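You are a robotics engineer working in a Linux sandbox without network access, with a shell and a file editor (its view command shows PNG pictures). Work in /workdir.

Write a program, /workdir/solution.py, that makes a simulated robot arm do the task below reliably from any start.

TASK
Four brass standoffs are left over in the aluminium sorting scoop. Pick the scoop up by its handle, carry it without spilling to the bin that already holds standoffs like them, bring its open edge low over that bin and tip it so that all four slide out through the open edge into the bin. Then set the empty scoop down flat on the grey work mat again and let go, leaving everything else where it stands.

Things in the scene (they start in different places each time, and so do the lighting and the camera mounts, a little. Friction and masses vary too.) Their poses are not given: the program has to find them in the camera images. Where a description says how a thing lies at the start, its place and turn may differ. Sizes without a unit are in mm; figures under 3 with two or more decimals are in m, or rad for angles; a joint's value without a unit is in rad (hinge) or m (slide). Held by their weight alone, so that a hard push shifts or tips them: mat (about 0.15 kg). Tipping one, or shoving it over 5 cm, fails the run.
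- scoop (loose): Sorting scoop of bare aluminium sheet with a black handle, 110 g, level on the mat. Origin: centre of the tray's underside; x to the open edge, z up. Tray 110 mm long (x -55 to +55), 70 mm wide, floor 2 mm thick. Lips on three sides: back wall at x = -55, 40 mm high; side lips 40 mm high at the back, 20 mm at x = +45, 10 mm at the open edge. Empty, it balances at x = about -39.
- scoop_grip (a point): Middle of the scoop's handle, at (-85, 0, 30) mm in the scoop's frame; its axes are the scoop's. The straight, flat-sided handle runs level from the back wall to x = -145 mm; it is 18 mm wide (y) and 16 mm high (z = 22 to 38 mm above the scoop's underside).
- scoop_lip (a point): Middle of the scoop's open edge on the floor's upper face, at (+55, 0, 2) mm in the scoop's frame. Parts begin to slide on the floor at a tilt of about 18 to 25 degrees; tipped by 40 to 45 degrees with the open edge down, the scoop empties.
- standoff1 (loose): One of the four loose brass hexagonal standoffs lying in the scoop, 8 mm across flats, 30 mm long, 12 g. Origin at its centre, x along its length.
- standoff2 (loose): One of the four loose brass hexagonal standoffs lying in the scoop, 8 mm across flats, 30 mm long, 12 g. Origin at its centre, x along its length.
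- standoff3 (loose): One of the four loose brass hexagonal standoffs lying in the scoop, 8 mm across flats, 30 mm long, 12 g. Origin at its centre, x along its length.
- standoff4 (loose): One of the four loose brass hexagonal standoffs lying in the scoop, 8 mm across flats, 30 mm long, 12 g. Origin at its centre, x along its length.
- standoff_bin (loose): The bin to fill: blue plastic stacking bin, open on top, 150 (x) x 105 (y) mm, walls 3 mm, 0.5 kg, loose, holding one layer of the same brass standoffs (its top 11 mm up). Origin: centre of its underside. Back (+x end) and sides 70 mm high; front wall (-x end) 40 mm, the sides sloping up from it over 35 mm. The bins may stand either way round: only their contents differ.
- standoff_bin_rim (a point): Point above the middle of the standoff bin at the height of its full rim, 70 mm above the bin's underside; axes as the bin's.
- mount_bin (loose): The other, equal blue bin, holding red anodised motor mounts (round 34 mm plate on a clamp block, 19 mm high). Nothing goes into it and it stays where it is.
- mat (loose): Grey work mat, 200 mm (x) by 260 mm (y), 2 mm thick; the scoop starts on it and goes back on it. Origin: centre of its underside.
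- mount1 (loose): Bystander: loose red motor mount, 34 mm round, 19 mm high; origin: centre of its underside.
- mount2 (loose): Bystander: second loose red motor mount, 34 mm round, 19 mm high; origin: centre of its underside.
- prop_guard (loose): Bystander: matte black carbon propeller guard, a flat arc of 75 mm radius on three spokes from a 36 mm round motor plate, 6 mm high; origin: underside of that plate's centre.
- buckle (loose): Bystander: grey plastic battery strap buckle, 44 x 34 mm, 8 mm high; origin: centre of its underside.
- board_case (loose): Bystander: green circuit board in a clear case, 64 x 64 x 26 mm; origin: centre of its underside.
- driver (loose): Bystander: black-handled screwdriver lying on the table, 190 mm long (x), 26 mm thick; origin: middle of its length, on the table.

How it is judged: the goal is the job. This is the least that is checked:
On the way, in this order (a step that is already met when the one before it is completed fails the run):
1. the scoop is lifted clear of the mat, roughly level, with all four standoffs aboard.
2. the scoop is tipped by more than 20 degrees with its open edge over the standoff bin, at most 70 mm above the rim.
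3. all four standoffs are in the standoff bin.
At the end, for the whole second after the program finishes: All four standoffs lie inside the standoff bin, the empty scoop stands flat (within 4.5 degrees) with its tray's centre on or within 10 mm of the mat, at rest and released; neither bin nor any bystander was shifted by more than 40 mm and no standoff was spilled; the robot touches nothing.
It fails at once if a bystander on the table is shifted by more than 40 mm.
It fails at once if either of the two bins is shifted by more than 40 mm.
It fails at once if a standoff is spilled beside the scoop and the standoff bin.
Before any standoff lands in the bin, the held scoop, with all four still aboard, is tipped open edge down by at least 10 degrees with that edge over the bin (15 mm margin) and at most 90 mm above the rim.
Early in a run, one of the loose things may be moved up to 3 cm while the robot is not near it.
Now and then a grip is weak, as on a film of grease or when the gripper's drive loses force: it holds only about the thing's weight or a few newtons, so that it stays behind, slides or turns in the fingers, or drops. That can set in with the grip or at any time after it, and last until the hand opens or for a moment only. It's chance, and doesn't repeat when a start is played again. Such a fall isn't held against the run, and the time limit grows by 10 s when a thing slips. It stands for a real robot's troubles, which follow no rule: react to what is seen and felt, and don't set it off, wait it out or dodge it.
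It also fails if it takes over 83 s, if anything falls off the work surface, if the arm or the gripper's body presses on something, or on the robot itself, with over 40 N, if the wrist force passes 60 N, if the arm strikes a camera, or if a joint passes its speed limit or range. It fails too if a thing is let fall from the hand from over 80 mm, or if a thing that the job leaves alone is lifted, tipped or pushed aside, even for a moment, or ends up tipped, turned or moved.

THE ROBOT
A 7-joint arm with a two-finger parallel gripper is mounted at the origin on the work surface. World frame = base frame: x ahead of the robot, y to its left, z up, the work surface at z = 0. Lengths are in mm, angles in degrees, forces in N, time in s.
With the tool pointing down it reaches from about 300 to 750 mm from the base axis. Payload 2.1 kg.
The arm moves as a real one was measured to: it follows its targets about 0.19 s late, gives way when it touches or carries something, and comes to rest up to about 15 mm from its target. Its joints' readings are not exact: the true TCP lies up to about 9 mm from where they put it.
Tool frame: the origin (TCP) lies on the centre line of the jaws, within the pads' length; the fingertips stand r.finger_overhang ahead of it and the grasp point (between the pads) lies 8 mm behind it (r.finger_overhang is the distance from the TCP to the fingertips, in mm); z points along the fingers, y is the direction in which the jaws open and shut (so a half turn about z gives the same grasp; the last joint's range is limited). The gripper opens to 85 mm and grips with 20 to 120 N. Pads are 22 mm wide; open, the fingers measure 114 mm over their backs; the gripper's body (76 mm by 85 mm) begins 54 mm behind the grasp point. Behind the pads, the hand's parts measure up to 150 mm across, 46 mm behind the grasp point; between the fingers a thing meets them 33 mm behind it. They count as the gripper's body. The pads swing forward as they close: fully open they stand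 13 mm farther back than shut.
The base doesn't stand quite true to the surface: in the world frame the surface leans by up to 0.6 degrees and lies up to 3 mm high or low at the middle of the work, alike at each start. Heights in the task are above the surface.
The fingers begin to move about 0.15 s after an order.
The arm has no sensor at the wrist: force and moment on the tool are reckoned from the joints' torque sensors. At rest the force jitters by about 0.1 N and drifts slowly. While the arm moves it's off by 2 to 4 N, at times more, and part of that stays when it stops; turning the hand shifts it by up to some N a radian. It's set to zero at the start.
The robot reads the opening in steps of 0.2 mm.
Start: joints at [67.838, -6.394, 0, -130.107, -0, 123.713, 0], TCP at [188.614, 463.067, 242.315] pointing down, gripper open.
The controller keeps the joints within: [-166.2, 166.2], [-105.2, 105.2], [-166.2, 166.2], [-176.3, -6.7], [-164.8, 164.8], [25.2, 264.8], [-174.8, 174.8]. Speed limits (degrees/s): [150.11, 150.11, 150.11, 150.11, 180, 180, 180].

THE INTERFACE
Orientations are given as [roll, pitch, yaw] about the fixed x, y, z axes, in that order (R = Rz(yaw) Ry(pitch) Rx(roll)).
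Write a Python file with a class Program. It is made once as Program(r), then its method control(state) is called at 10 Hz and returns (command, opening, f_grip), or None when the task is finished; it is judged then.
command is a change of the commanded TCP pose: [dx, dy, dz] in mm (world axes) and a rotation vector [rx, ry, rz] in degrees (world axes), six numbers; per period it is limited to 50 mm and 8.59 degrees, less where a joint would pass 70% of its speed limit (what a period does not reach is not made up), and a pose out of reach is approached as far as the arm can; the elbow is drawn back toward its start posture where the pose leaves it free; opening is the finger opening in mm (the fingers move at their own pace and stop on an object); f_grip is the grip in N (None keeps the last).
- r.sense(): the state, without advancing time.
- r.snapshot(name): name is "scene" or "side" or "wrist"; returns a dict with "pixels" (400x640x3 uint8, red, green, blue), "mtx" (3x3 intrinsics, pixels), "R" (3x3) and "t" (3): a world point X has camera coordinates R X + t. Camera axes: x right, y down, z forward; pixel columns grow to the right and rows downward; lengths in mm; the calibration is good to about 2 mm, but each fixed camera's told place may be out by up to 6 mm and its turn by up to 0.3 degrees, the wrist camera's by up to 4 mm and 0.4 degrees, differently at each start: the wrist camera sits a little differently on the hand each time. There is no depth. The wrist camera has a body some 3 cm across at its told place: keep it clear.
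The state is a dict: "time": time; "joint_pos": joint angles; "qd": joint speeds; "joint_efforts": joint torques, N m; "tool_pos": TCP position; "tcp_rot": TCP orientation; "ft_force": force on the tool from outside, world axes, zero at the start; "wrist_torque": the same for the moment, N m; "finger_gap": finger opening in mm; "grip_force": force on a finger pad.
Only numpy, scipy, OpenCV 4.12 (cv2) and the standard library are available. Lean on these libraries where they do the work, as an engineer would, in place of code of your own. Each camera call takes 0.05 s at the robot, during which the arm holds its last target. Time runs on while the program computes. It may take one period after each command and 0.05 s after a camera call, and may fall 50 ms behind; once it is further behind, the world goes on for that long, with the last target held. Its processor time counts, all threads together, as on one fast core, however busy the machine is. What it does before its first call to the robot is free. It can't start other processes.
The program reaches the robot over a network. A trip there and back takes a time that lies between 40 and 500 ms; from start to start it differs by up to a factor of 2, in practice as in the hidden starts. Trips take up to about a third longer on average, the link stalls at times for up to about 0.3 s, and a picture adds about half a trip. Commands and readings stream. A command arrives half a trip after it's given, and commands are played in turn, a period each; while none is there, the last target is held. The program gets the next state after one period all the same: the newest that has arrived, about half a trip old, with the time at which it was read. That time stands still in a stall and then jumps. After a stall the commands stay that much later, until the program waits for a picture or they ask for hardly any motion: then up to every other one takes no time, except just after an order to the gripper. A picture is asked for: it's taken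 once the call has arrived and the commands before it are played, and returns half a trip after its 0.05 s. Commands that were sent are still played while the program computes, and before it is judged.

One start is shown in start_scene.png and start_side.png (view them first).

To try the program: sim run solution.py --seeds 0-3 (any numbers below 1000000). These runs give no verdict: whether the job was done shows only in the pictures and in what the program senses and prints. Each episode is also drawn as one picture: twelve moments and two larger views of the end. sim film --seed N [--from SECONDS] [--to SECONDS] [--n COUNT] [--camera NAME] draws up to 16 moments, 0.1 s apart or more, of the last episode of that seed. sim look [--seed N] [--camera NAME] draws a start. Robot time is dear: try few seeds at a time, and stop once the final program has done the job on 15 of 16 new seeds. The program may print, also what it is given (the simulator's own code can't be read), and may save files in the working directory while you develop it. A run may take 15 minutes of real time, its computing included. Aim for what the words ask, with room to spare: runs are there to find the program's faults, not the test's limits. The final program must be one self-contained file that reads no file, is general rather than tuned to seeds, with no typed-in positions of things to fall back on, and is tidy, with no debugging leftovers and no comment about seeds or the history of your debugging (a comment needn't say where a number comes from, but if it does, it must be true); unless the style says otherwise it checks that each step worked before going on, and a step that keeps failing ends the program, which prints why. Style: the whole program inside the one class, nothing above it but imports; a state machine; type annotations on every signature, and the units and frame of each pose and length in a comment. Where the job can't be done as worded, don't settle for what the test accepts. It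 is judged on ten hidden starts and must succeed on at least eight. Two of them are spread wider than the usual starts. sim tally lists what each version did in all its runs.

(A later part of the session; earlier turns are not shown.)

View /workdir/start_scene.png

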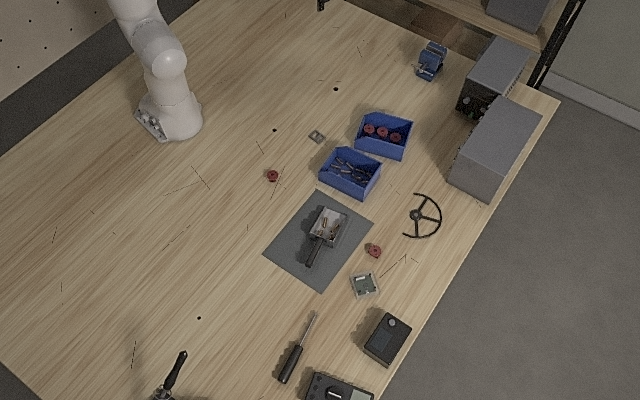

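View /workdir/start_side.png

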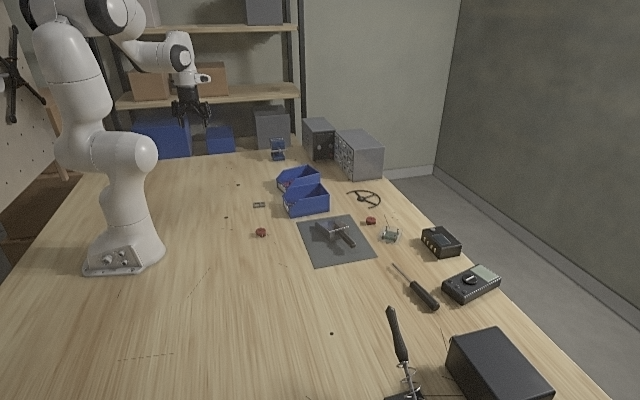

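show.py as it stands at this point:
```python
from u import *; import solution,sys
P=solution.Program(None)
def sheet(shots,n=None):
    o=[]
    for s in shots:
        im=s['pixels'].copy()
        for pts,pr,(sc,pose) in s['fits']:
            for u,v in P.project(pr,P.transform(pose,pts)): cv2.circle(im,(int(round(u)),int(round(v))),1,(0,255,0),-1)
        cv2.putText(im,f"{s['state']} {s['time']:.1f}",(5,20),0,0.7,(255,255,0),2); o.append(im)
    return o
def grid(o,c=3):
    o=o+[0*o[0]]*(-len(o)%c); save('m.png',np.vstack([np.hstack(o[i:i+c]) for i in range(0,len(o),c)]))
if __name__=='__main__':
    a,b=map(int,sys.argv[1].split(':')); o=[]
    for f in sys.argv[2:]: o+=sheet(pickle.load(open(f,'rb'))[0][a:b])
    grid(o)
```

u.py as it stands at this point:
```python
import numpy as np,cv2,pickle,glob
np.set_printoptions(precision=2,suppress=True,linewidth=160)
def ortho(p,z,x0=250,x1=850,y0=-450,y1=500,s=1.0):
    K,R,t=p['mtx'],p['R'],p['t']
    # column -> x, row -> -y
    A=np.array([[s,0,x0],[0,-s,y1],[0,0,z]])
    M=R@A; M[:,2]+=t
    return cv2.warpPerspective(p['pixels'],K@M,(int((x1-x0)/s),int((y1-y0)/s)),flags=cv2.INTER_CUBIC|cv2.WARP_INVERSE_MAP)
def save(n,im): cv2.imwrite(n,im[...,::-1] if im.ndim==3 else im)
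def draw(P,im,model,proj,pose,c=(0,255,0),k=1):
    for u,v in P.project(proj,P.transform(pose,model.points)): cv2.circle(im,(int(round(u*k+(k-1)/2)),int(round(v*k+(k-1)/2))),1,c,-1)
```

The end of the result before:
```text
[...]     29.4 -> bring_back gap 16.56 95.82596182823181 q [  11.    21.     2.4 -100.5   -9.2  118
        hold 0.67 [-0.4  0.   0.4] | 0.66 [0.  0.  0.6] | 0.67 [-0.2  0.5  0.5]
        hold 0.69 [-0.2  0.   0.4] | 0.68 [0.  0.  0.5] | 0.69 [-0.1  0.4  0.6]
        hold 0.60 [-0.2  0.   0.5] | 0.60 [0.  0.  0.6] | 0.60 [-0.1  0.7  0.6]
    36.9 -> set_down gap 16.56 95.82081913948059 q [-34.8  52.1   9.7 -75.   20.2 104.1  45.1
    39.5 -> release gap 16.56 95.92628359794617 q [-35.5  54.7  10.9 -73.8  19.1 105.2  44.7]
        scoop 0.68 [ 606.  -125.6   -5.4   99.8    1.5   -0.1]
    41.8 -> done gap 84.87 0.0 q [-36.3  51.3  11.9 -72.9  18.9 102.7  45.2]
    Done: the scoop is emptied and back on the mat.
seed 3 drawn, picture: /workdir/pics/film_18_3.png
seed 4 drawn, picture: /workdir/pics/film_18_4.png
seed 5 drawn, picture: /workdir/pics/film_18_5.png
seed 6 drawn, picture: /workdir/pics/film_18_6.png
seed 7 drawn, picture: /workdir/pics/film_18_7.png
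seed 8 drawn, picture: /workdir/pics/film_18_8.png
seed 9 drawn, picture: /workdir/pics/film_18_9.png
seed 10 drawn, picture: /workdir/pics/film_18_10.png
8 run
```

```bash
cd /workdir; grep -A22 "^seed 8:" o1.txt | grep "box\|mat"; cat > t8.py <<'E'
from show import *
np.set_printoptions(precision=1)
o=[]
for f in sys.argv[1:] or sorted(glob.glob('d/r*.pkl')):
    sh,log,cam=pickle.load(open(f,'rb')); P=solution.Program(None); P.camera=cam
    b=[s for s in sh if s['state']=='inspect_bin'][-1]['fits'][0][2][1]
    ps=[s for s in sh if s['state']=='pour']
    if not ps: continue
    s=ps[-1]; px=s['pixels']; pr=P.projection(s)
    v=P.colour_view(P.blue(px),pr)
    import itertools
    tray=np.array(list(itertools.product((-60,60),(-39,39),(0,24)))+[(-58,-39,42),(-58,39,42)])
    v.field[P.region(px.shape[:2],cam,P.transform(s['held'],tray))]=0
    sc,b2=P.fit(P.bin_model,v,b,{0:(20,2),1:(20,2),3:(4,2)})
    lip=P.compose(P.compose(s['hand'],s['held']),np.array([55,0,2,0,0,0.]))
    zs=[]
    for st,n,tg in log:
        if n=='pour': P.reading=st; zs.append(P.transform(P.compose(P.hand(),s['held']),np.array([55,0,2.]))[2]-70-b[2])
    print(f,'planned',P.compose(P.inverse(b),lip)-[0,0,70,0,0,0],'seen',round(sc,2),P.compose(P.inverse(b2),lip)[:2],'min lip',round(min(zs),1))
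    im=px.copy(); draw(P,im,P.bin_model,pr,b2); o.append(im)
sh=pickle.load(open('d/r1799217267244834279.pkl','rb'))[0]
if len(sys.argv)==1: o+=sheet([s for s in sh if s['cam']=='scene'])
grid(o)
E
python3 t8.py
```

View /workdir/m.png

```text
        mat 0.99 [ 499.7 -279.1    0.     0.1    0.     0. ]
        box 0.59 [552.9 282.5   0.    5.    0.    0. ]
        box 0.50 [490.5   6.3   0.    5.5   0.    0. ]
        mat 0.91 [ 483.6 -288.3   -2.4   -0.2    0.     0. ]
        box 0.44 [489.   13.4   0.   10.8   0.    0. ]
        mat 0.89 [ 484.7 -287.8   -1.9   -0.3    0.     0. ]
        box 0.43 [487.8  14.6   0.    9.6   0.    0. ]
        mat 0.61 [ 482.5 -286.    -5.2   -0.1    0.     0. ]
d/r1799217057460363684.pkl planned [ 1.2 -9.1  6.8 89.6 44.3 -0.7] seen 0.25 [  0.9 -13.1] min lip 6.5
d/r1799217057747975147.pkl planned [-0.6 -5.6 12.1 90.6 44.   1.8] seen 0.23 [-1.7 -6.8] min lip 12.1
d/r1799217057977326088.pkl planned [-0.5 -8.2  9.6 90.8 44.2  1. ] seen 0.26 [-1.  -8.6] min lip 9.6
d/r1799217058049787242.pkl planned [10.2 -8.5  2.5 90.1 43.6 -1.1] seen 0.14 [  8.8 -12.2] min lip 2.5
d/r1799217259761595051.pkl planned [ 2.  -7.4  9.8 90.1 43.5 -0.6] seen 0.24 [ 2.6 -7.8] min lip 9.2
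d/r1799217267244834279.pkl planned [ 3.4 -0.7  7.9 80.5 44.2 -0.2] seen 0.27 [ 2.  -3.8] min lip 7.9
d/r1799217269377090914.pkl planned [ 8.1 -6.2  8.2 80.6 43.   0.2] seen 0.25 [ 6.7 -7.5] min lip 8.2
d/r1799217278767384560.pkl planned [ -1.2 -11.3  11.5  89.5  44.2  -0.8] seen 0.26 [ -0.2 -12.6] min lip 10.8
```

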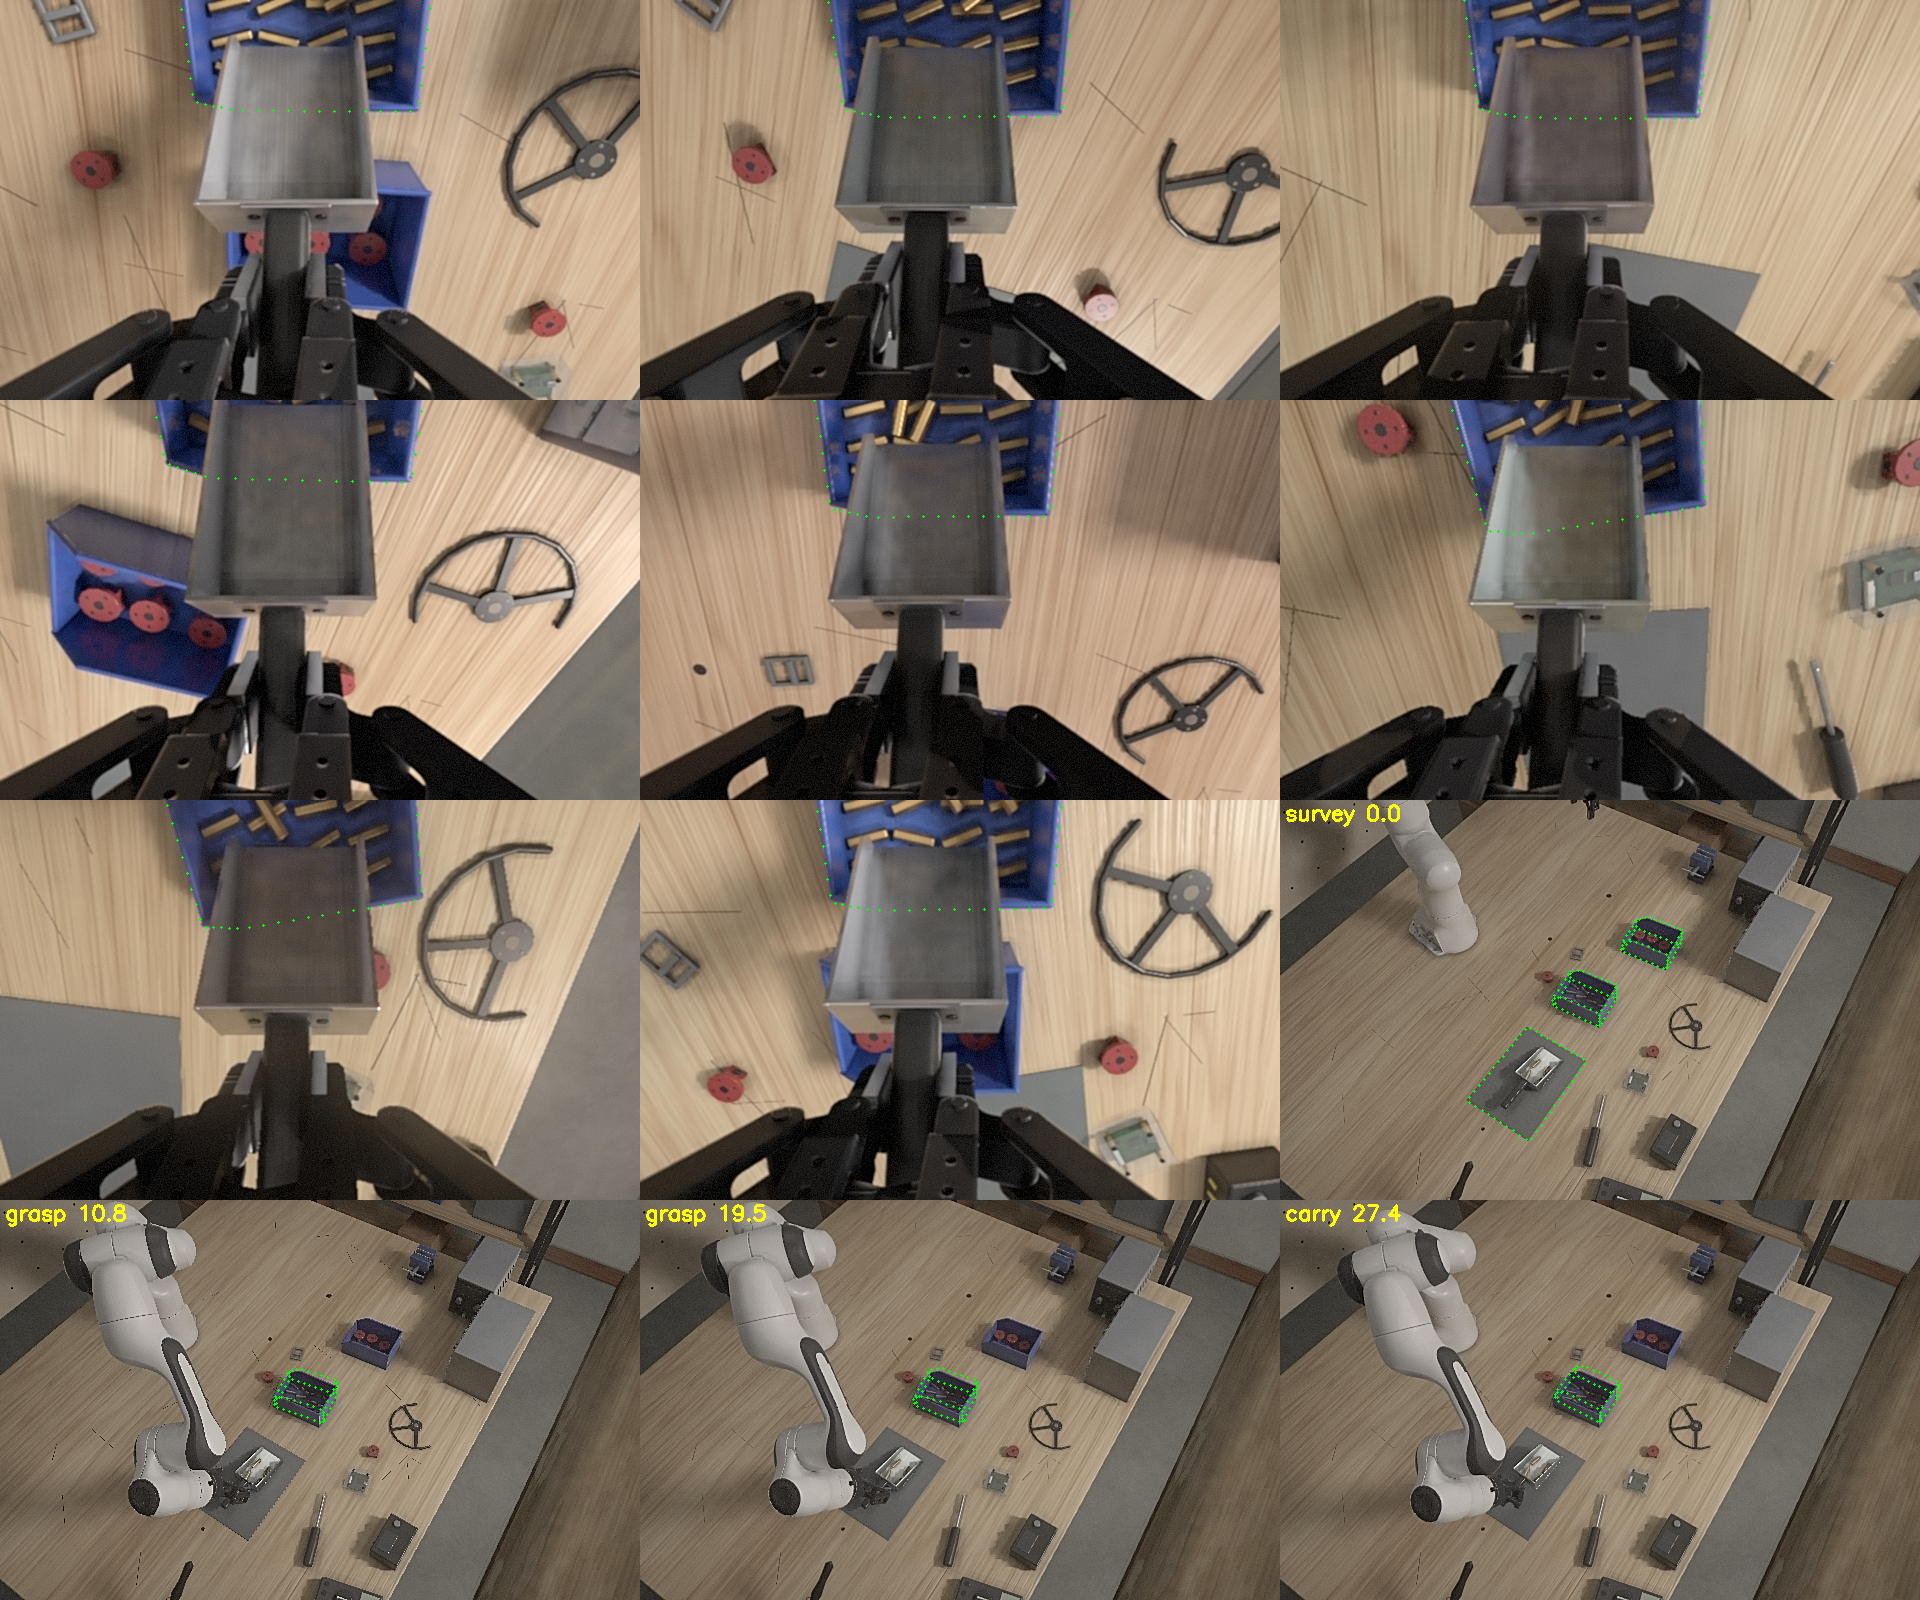

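```bash
cd /workdir; python3 - <<'E'
from u import *
for f in sorted(glob.glob('d/r*.pkl'))+sorted(glob.glob('old/r*.pkl')):
    sh,log,cam=pickle.load(open(f,'rb'))
    a=np.array([(st['time'],st['grip_force'],st['finger_gap']) for st,n,t in log if n in('lift','carry','pour','bring_back','set_down')])
    i=a[:,1].argmin(); j=np.nonzero(abs(np.diff(a[:,1]))>1)[0]; print(f,a[i],a[j,0],a[j+1,1])
E
sim film --seed 7 --from 27.6 --to 29.4 --n 16 --camera wrist
```

```text
d/r1799217057460363684.pkl [27.12 87.69 16.35] [] []
d/r1799217057747975147.pkl [16.35 12.49 17.8 ] [16.35 28.42] [89.45 94.62]
d/r1799217057977326088.pkl [19.78 87.54 16.77] [26.43] [95.62]
d/r1799217058049787242.pkl [25.92 87.55 16.35] [28.42 28.52] [90.41 92.37]
d/r1799217259761595051.pkl [28.81 87.58 16.56] [28.81] [92.49]
d/r1799217267244834279.pkl [28.89 87.63 16.56] [34.79 34.85] [92.29 93.88]
d/r1799217269377090914.pkl [15.72 87.62 16.56] [25.98] [92.83]
d/r1799217278767384560.pkl [17.12 87.58 16.77] [27.77 27.88] [91.88 95.66]
old/r1799216696645352847.pkl [16.38 87.61 16.35] [28.49 28.59] [91.28 92.69]
old/r1799216696859650735.pkl [16.39 87.64 16.77] [29.15 29.25] [89.2  95.58]
old/r1799216696898350339.pkl [16.2  87.63 16.56] [27.92] [92.31]
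picture: /workdir/pics/part_1_7.png
```

View /workdir/pics/part_1_7.png

```bash
cd /workdir; python3 - <<'E'
from u import *
sh,log,cam=pickle.load(open('d/r1799217057747975147.pkl','rb'))
for st,n,t in log:
    if 15<st['time']<17.5: print(round(st['time'],2),n,st['tool_pos'],st['finger_gap'],round(st['grip_force'],1),st['ft_force'])
E
```

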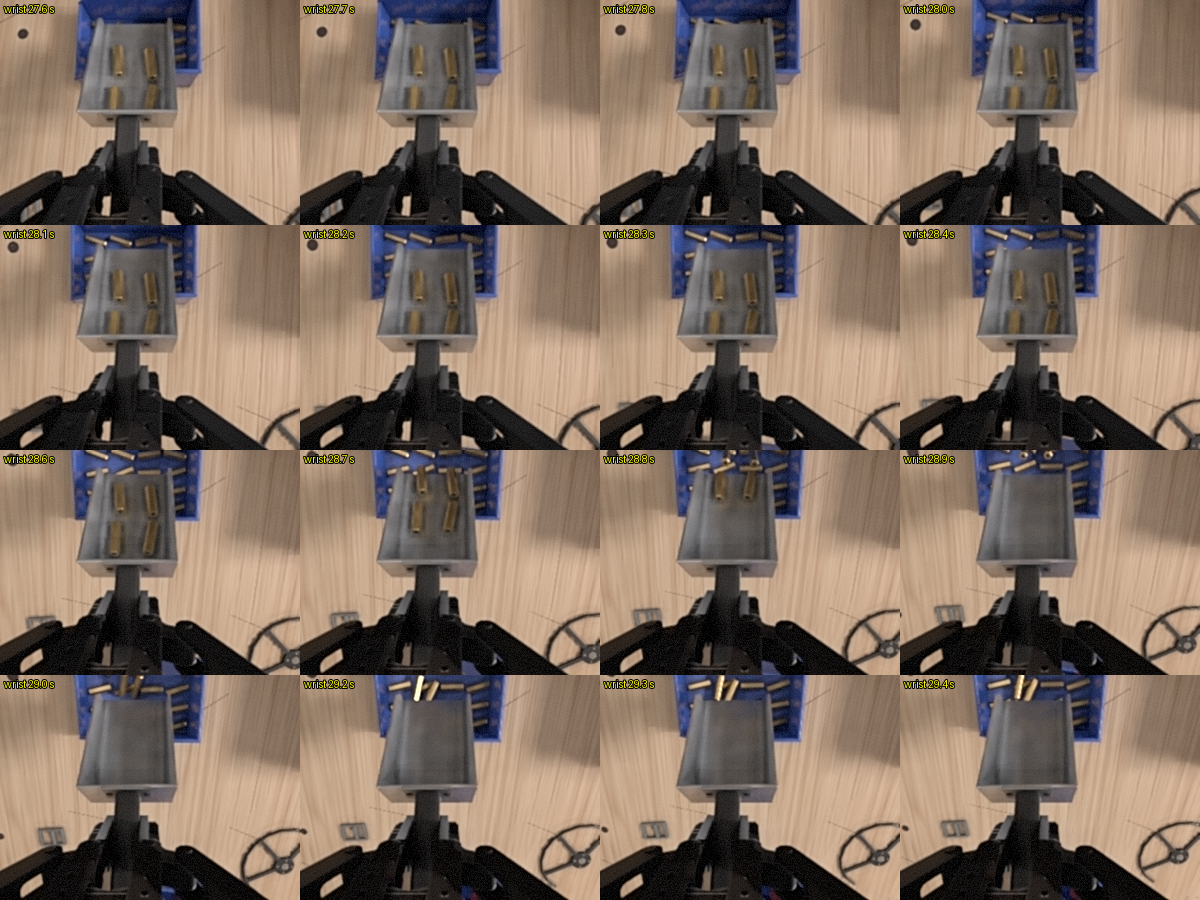

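```text
15.04 grasp [ 566.71 -209.44   22.59] 42.849 0.0 [ 0.88 -5.02 -1.03]
15.14 grasp [ 566.71 -209.48   22.6 ] 27.944999999999997 0.0 [ 0.75 -5.13 -1.24]
15.25 grasp [ 567.25 -209.68   22.93] 16.56 87.6 [ 0.82 -4.75 -1.35]
15.26 grasp [ 567.29 -209.7    22.93] 16.56 87.6 [ 0.9  -4.62 -1.68]
15.43 grasp [ 567.38 -209.77   22.91] 16.56 87.7 [ 0.92 -4.4  -1.2 ]
15.89 lift [ 567.4  -209.74   22.79] 17.802 12.9 [ 0.97 -4.68 -1.2 ]
15.99 lift [ 567.4  -209.74   22.79] 17.802 12.9 [ 0.96 -4.7  -1.17]
16.09 lift [ 567.4  -209.73   22.8 ] 17.802 12.8 [ 0.97 -4.69 -1.35]
16.2 lift [ 567.45 -209.73   22.88] 17.802 12.7 [ 1.25 -4.8  -2.24]
16.29 lift [ 567.63 -209.75   23.1 ] 17.802 12.6 [ 1.12 -4.59 -2.59]
16.35 lift [ 567.9  -209.84   23.38] 17.802 12.5 [ 1.25 -5.26 -2.89]
16.49 lift [ 569.68 -210.48   25.02] 16.352999999999998 89.5 [ 1.77 -5.01 -3.01]
16.58 lift [ 570.92 -211.33   26.84] 16.352999999999998 88.9 [ 2.43 -4.39 -3.17]
16.68 lift [ 571.86 -212.06   29.04] 16.352999999999998 88.9 [ 1.7  -4.18 -3.19]
16.79 lift [ 572.98 -212.85   31.75] 16.352999999999998 88.9 [ 1.31 -6.21 -2.13]
16.89 lift [ 573.54 -213.2    33.1 ] 16.352999999999998 88.9 [ 0.86 -5.79 -1.96]
16.99 lift [ 573.65 -213.27   33.41] 16.352999999999998 88.9 [ 1.14 -5.54 -2.28]
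17.09 lift [ 573.62 -213.3    33.41] 16.352999999999998 88.9 [ 0.82 -5.61 -2.37]
```

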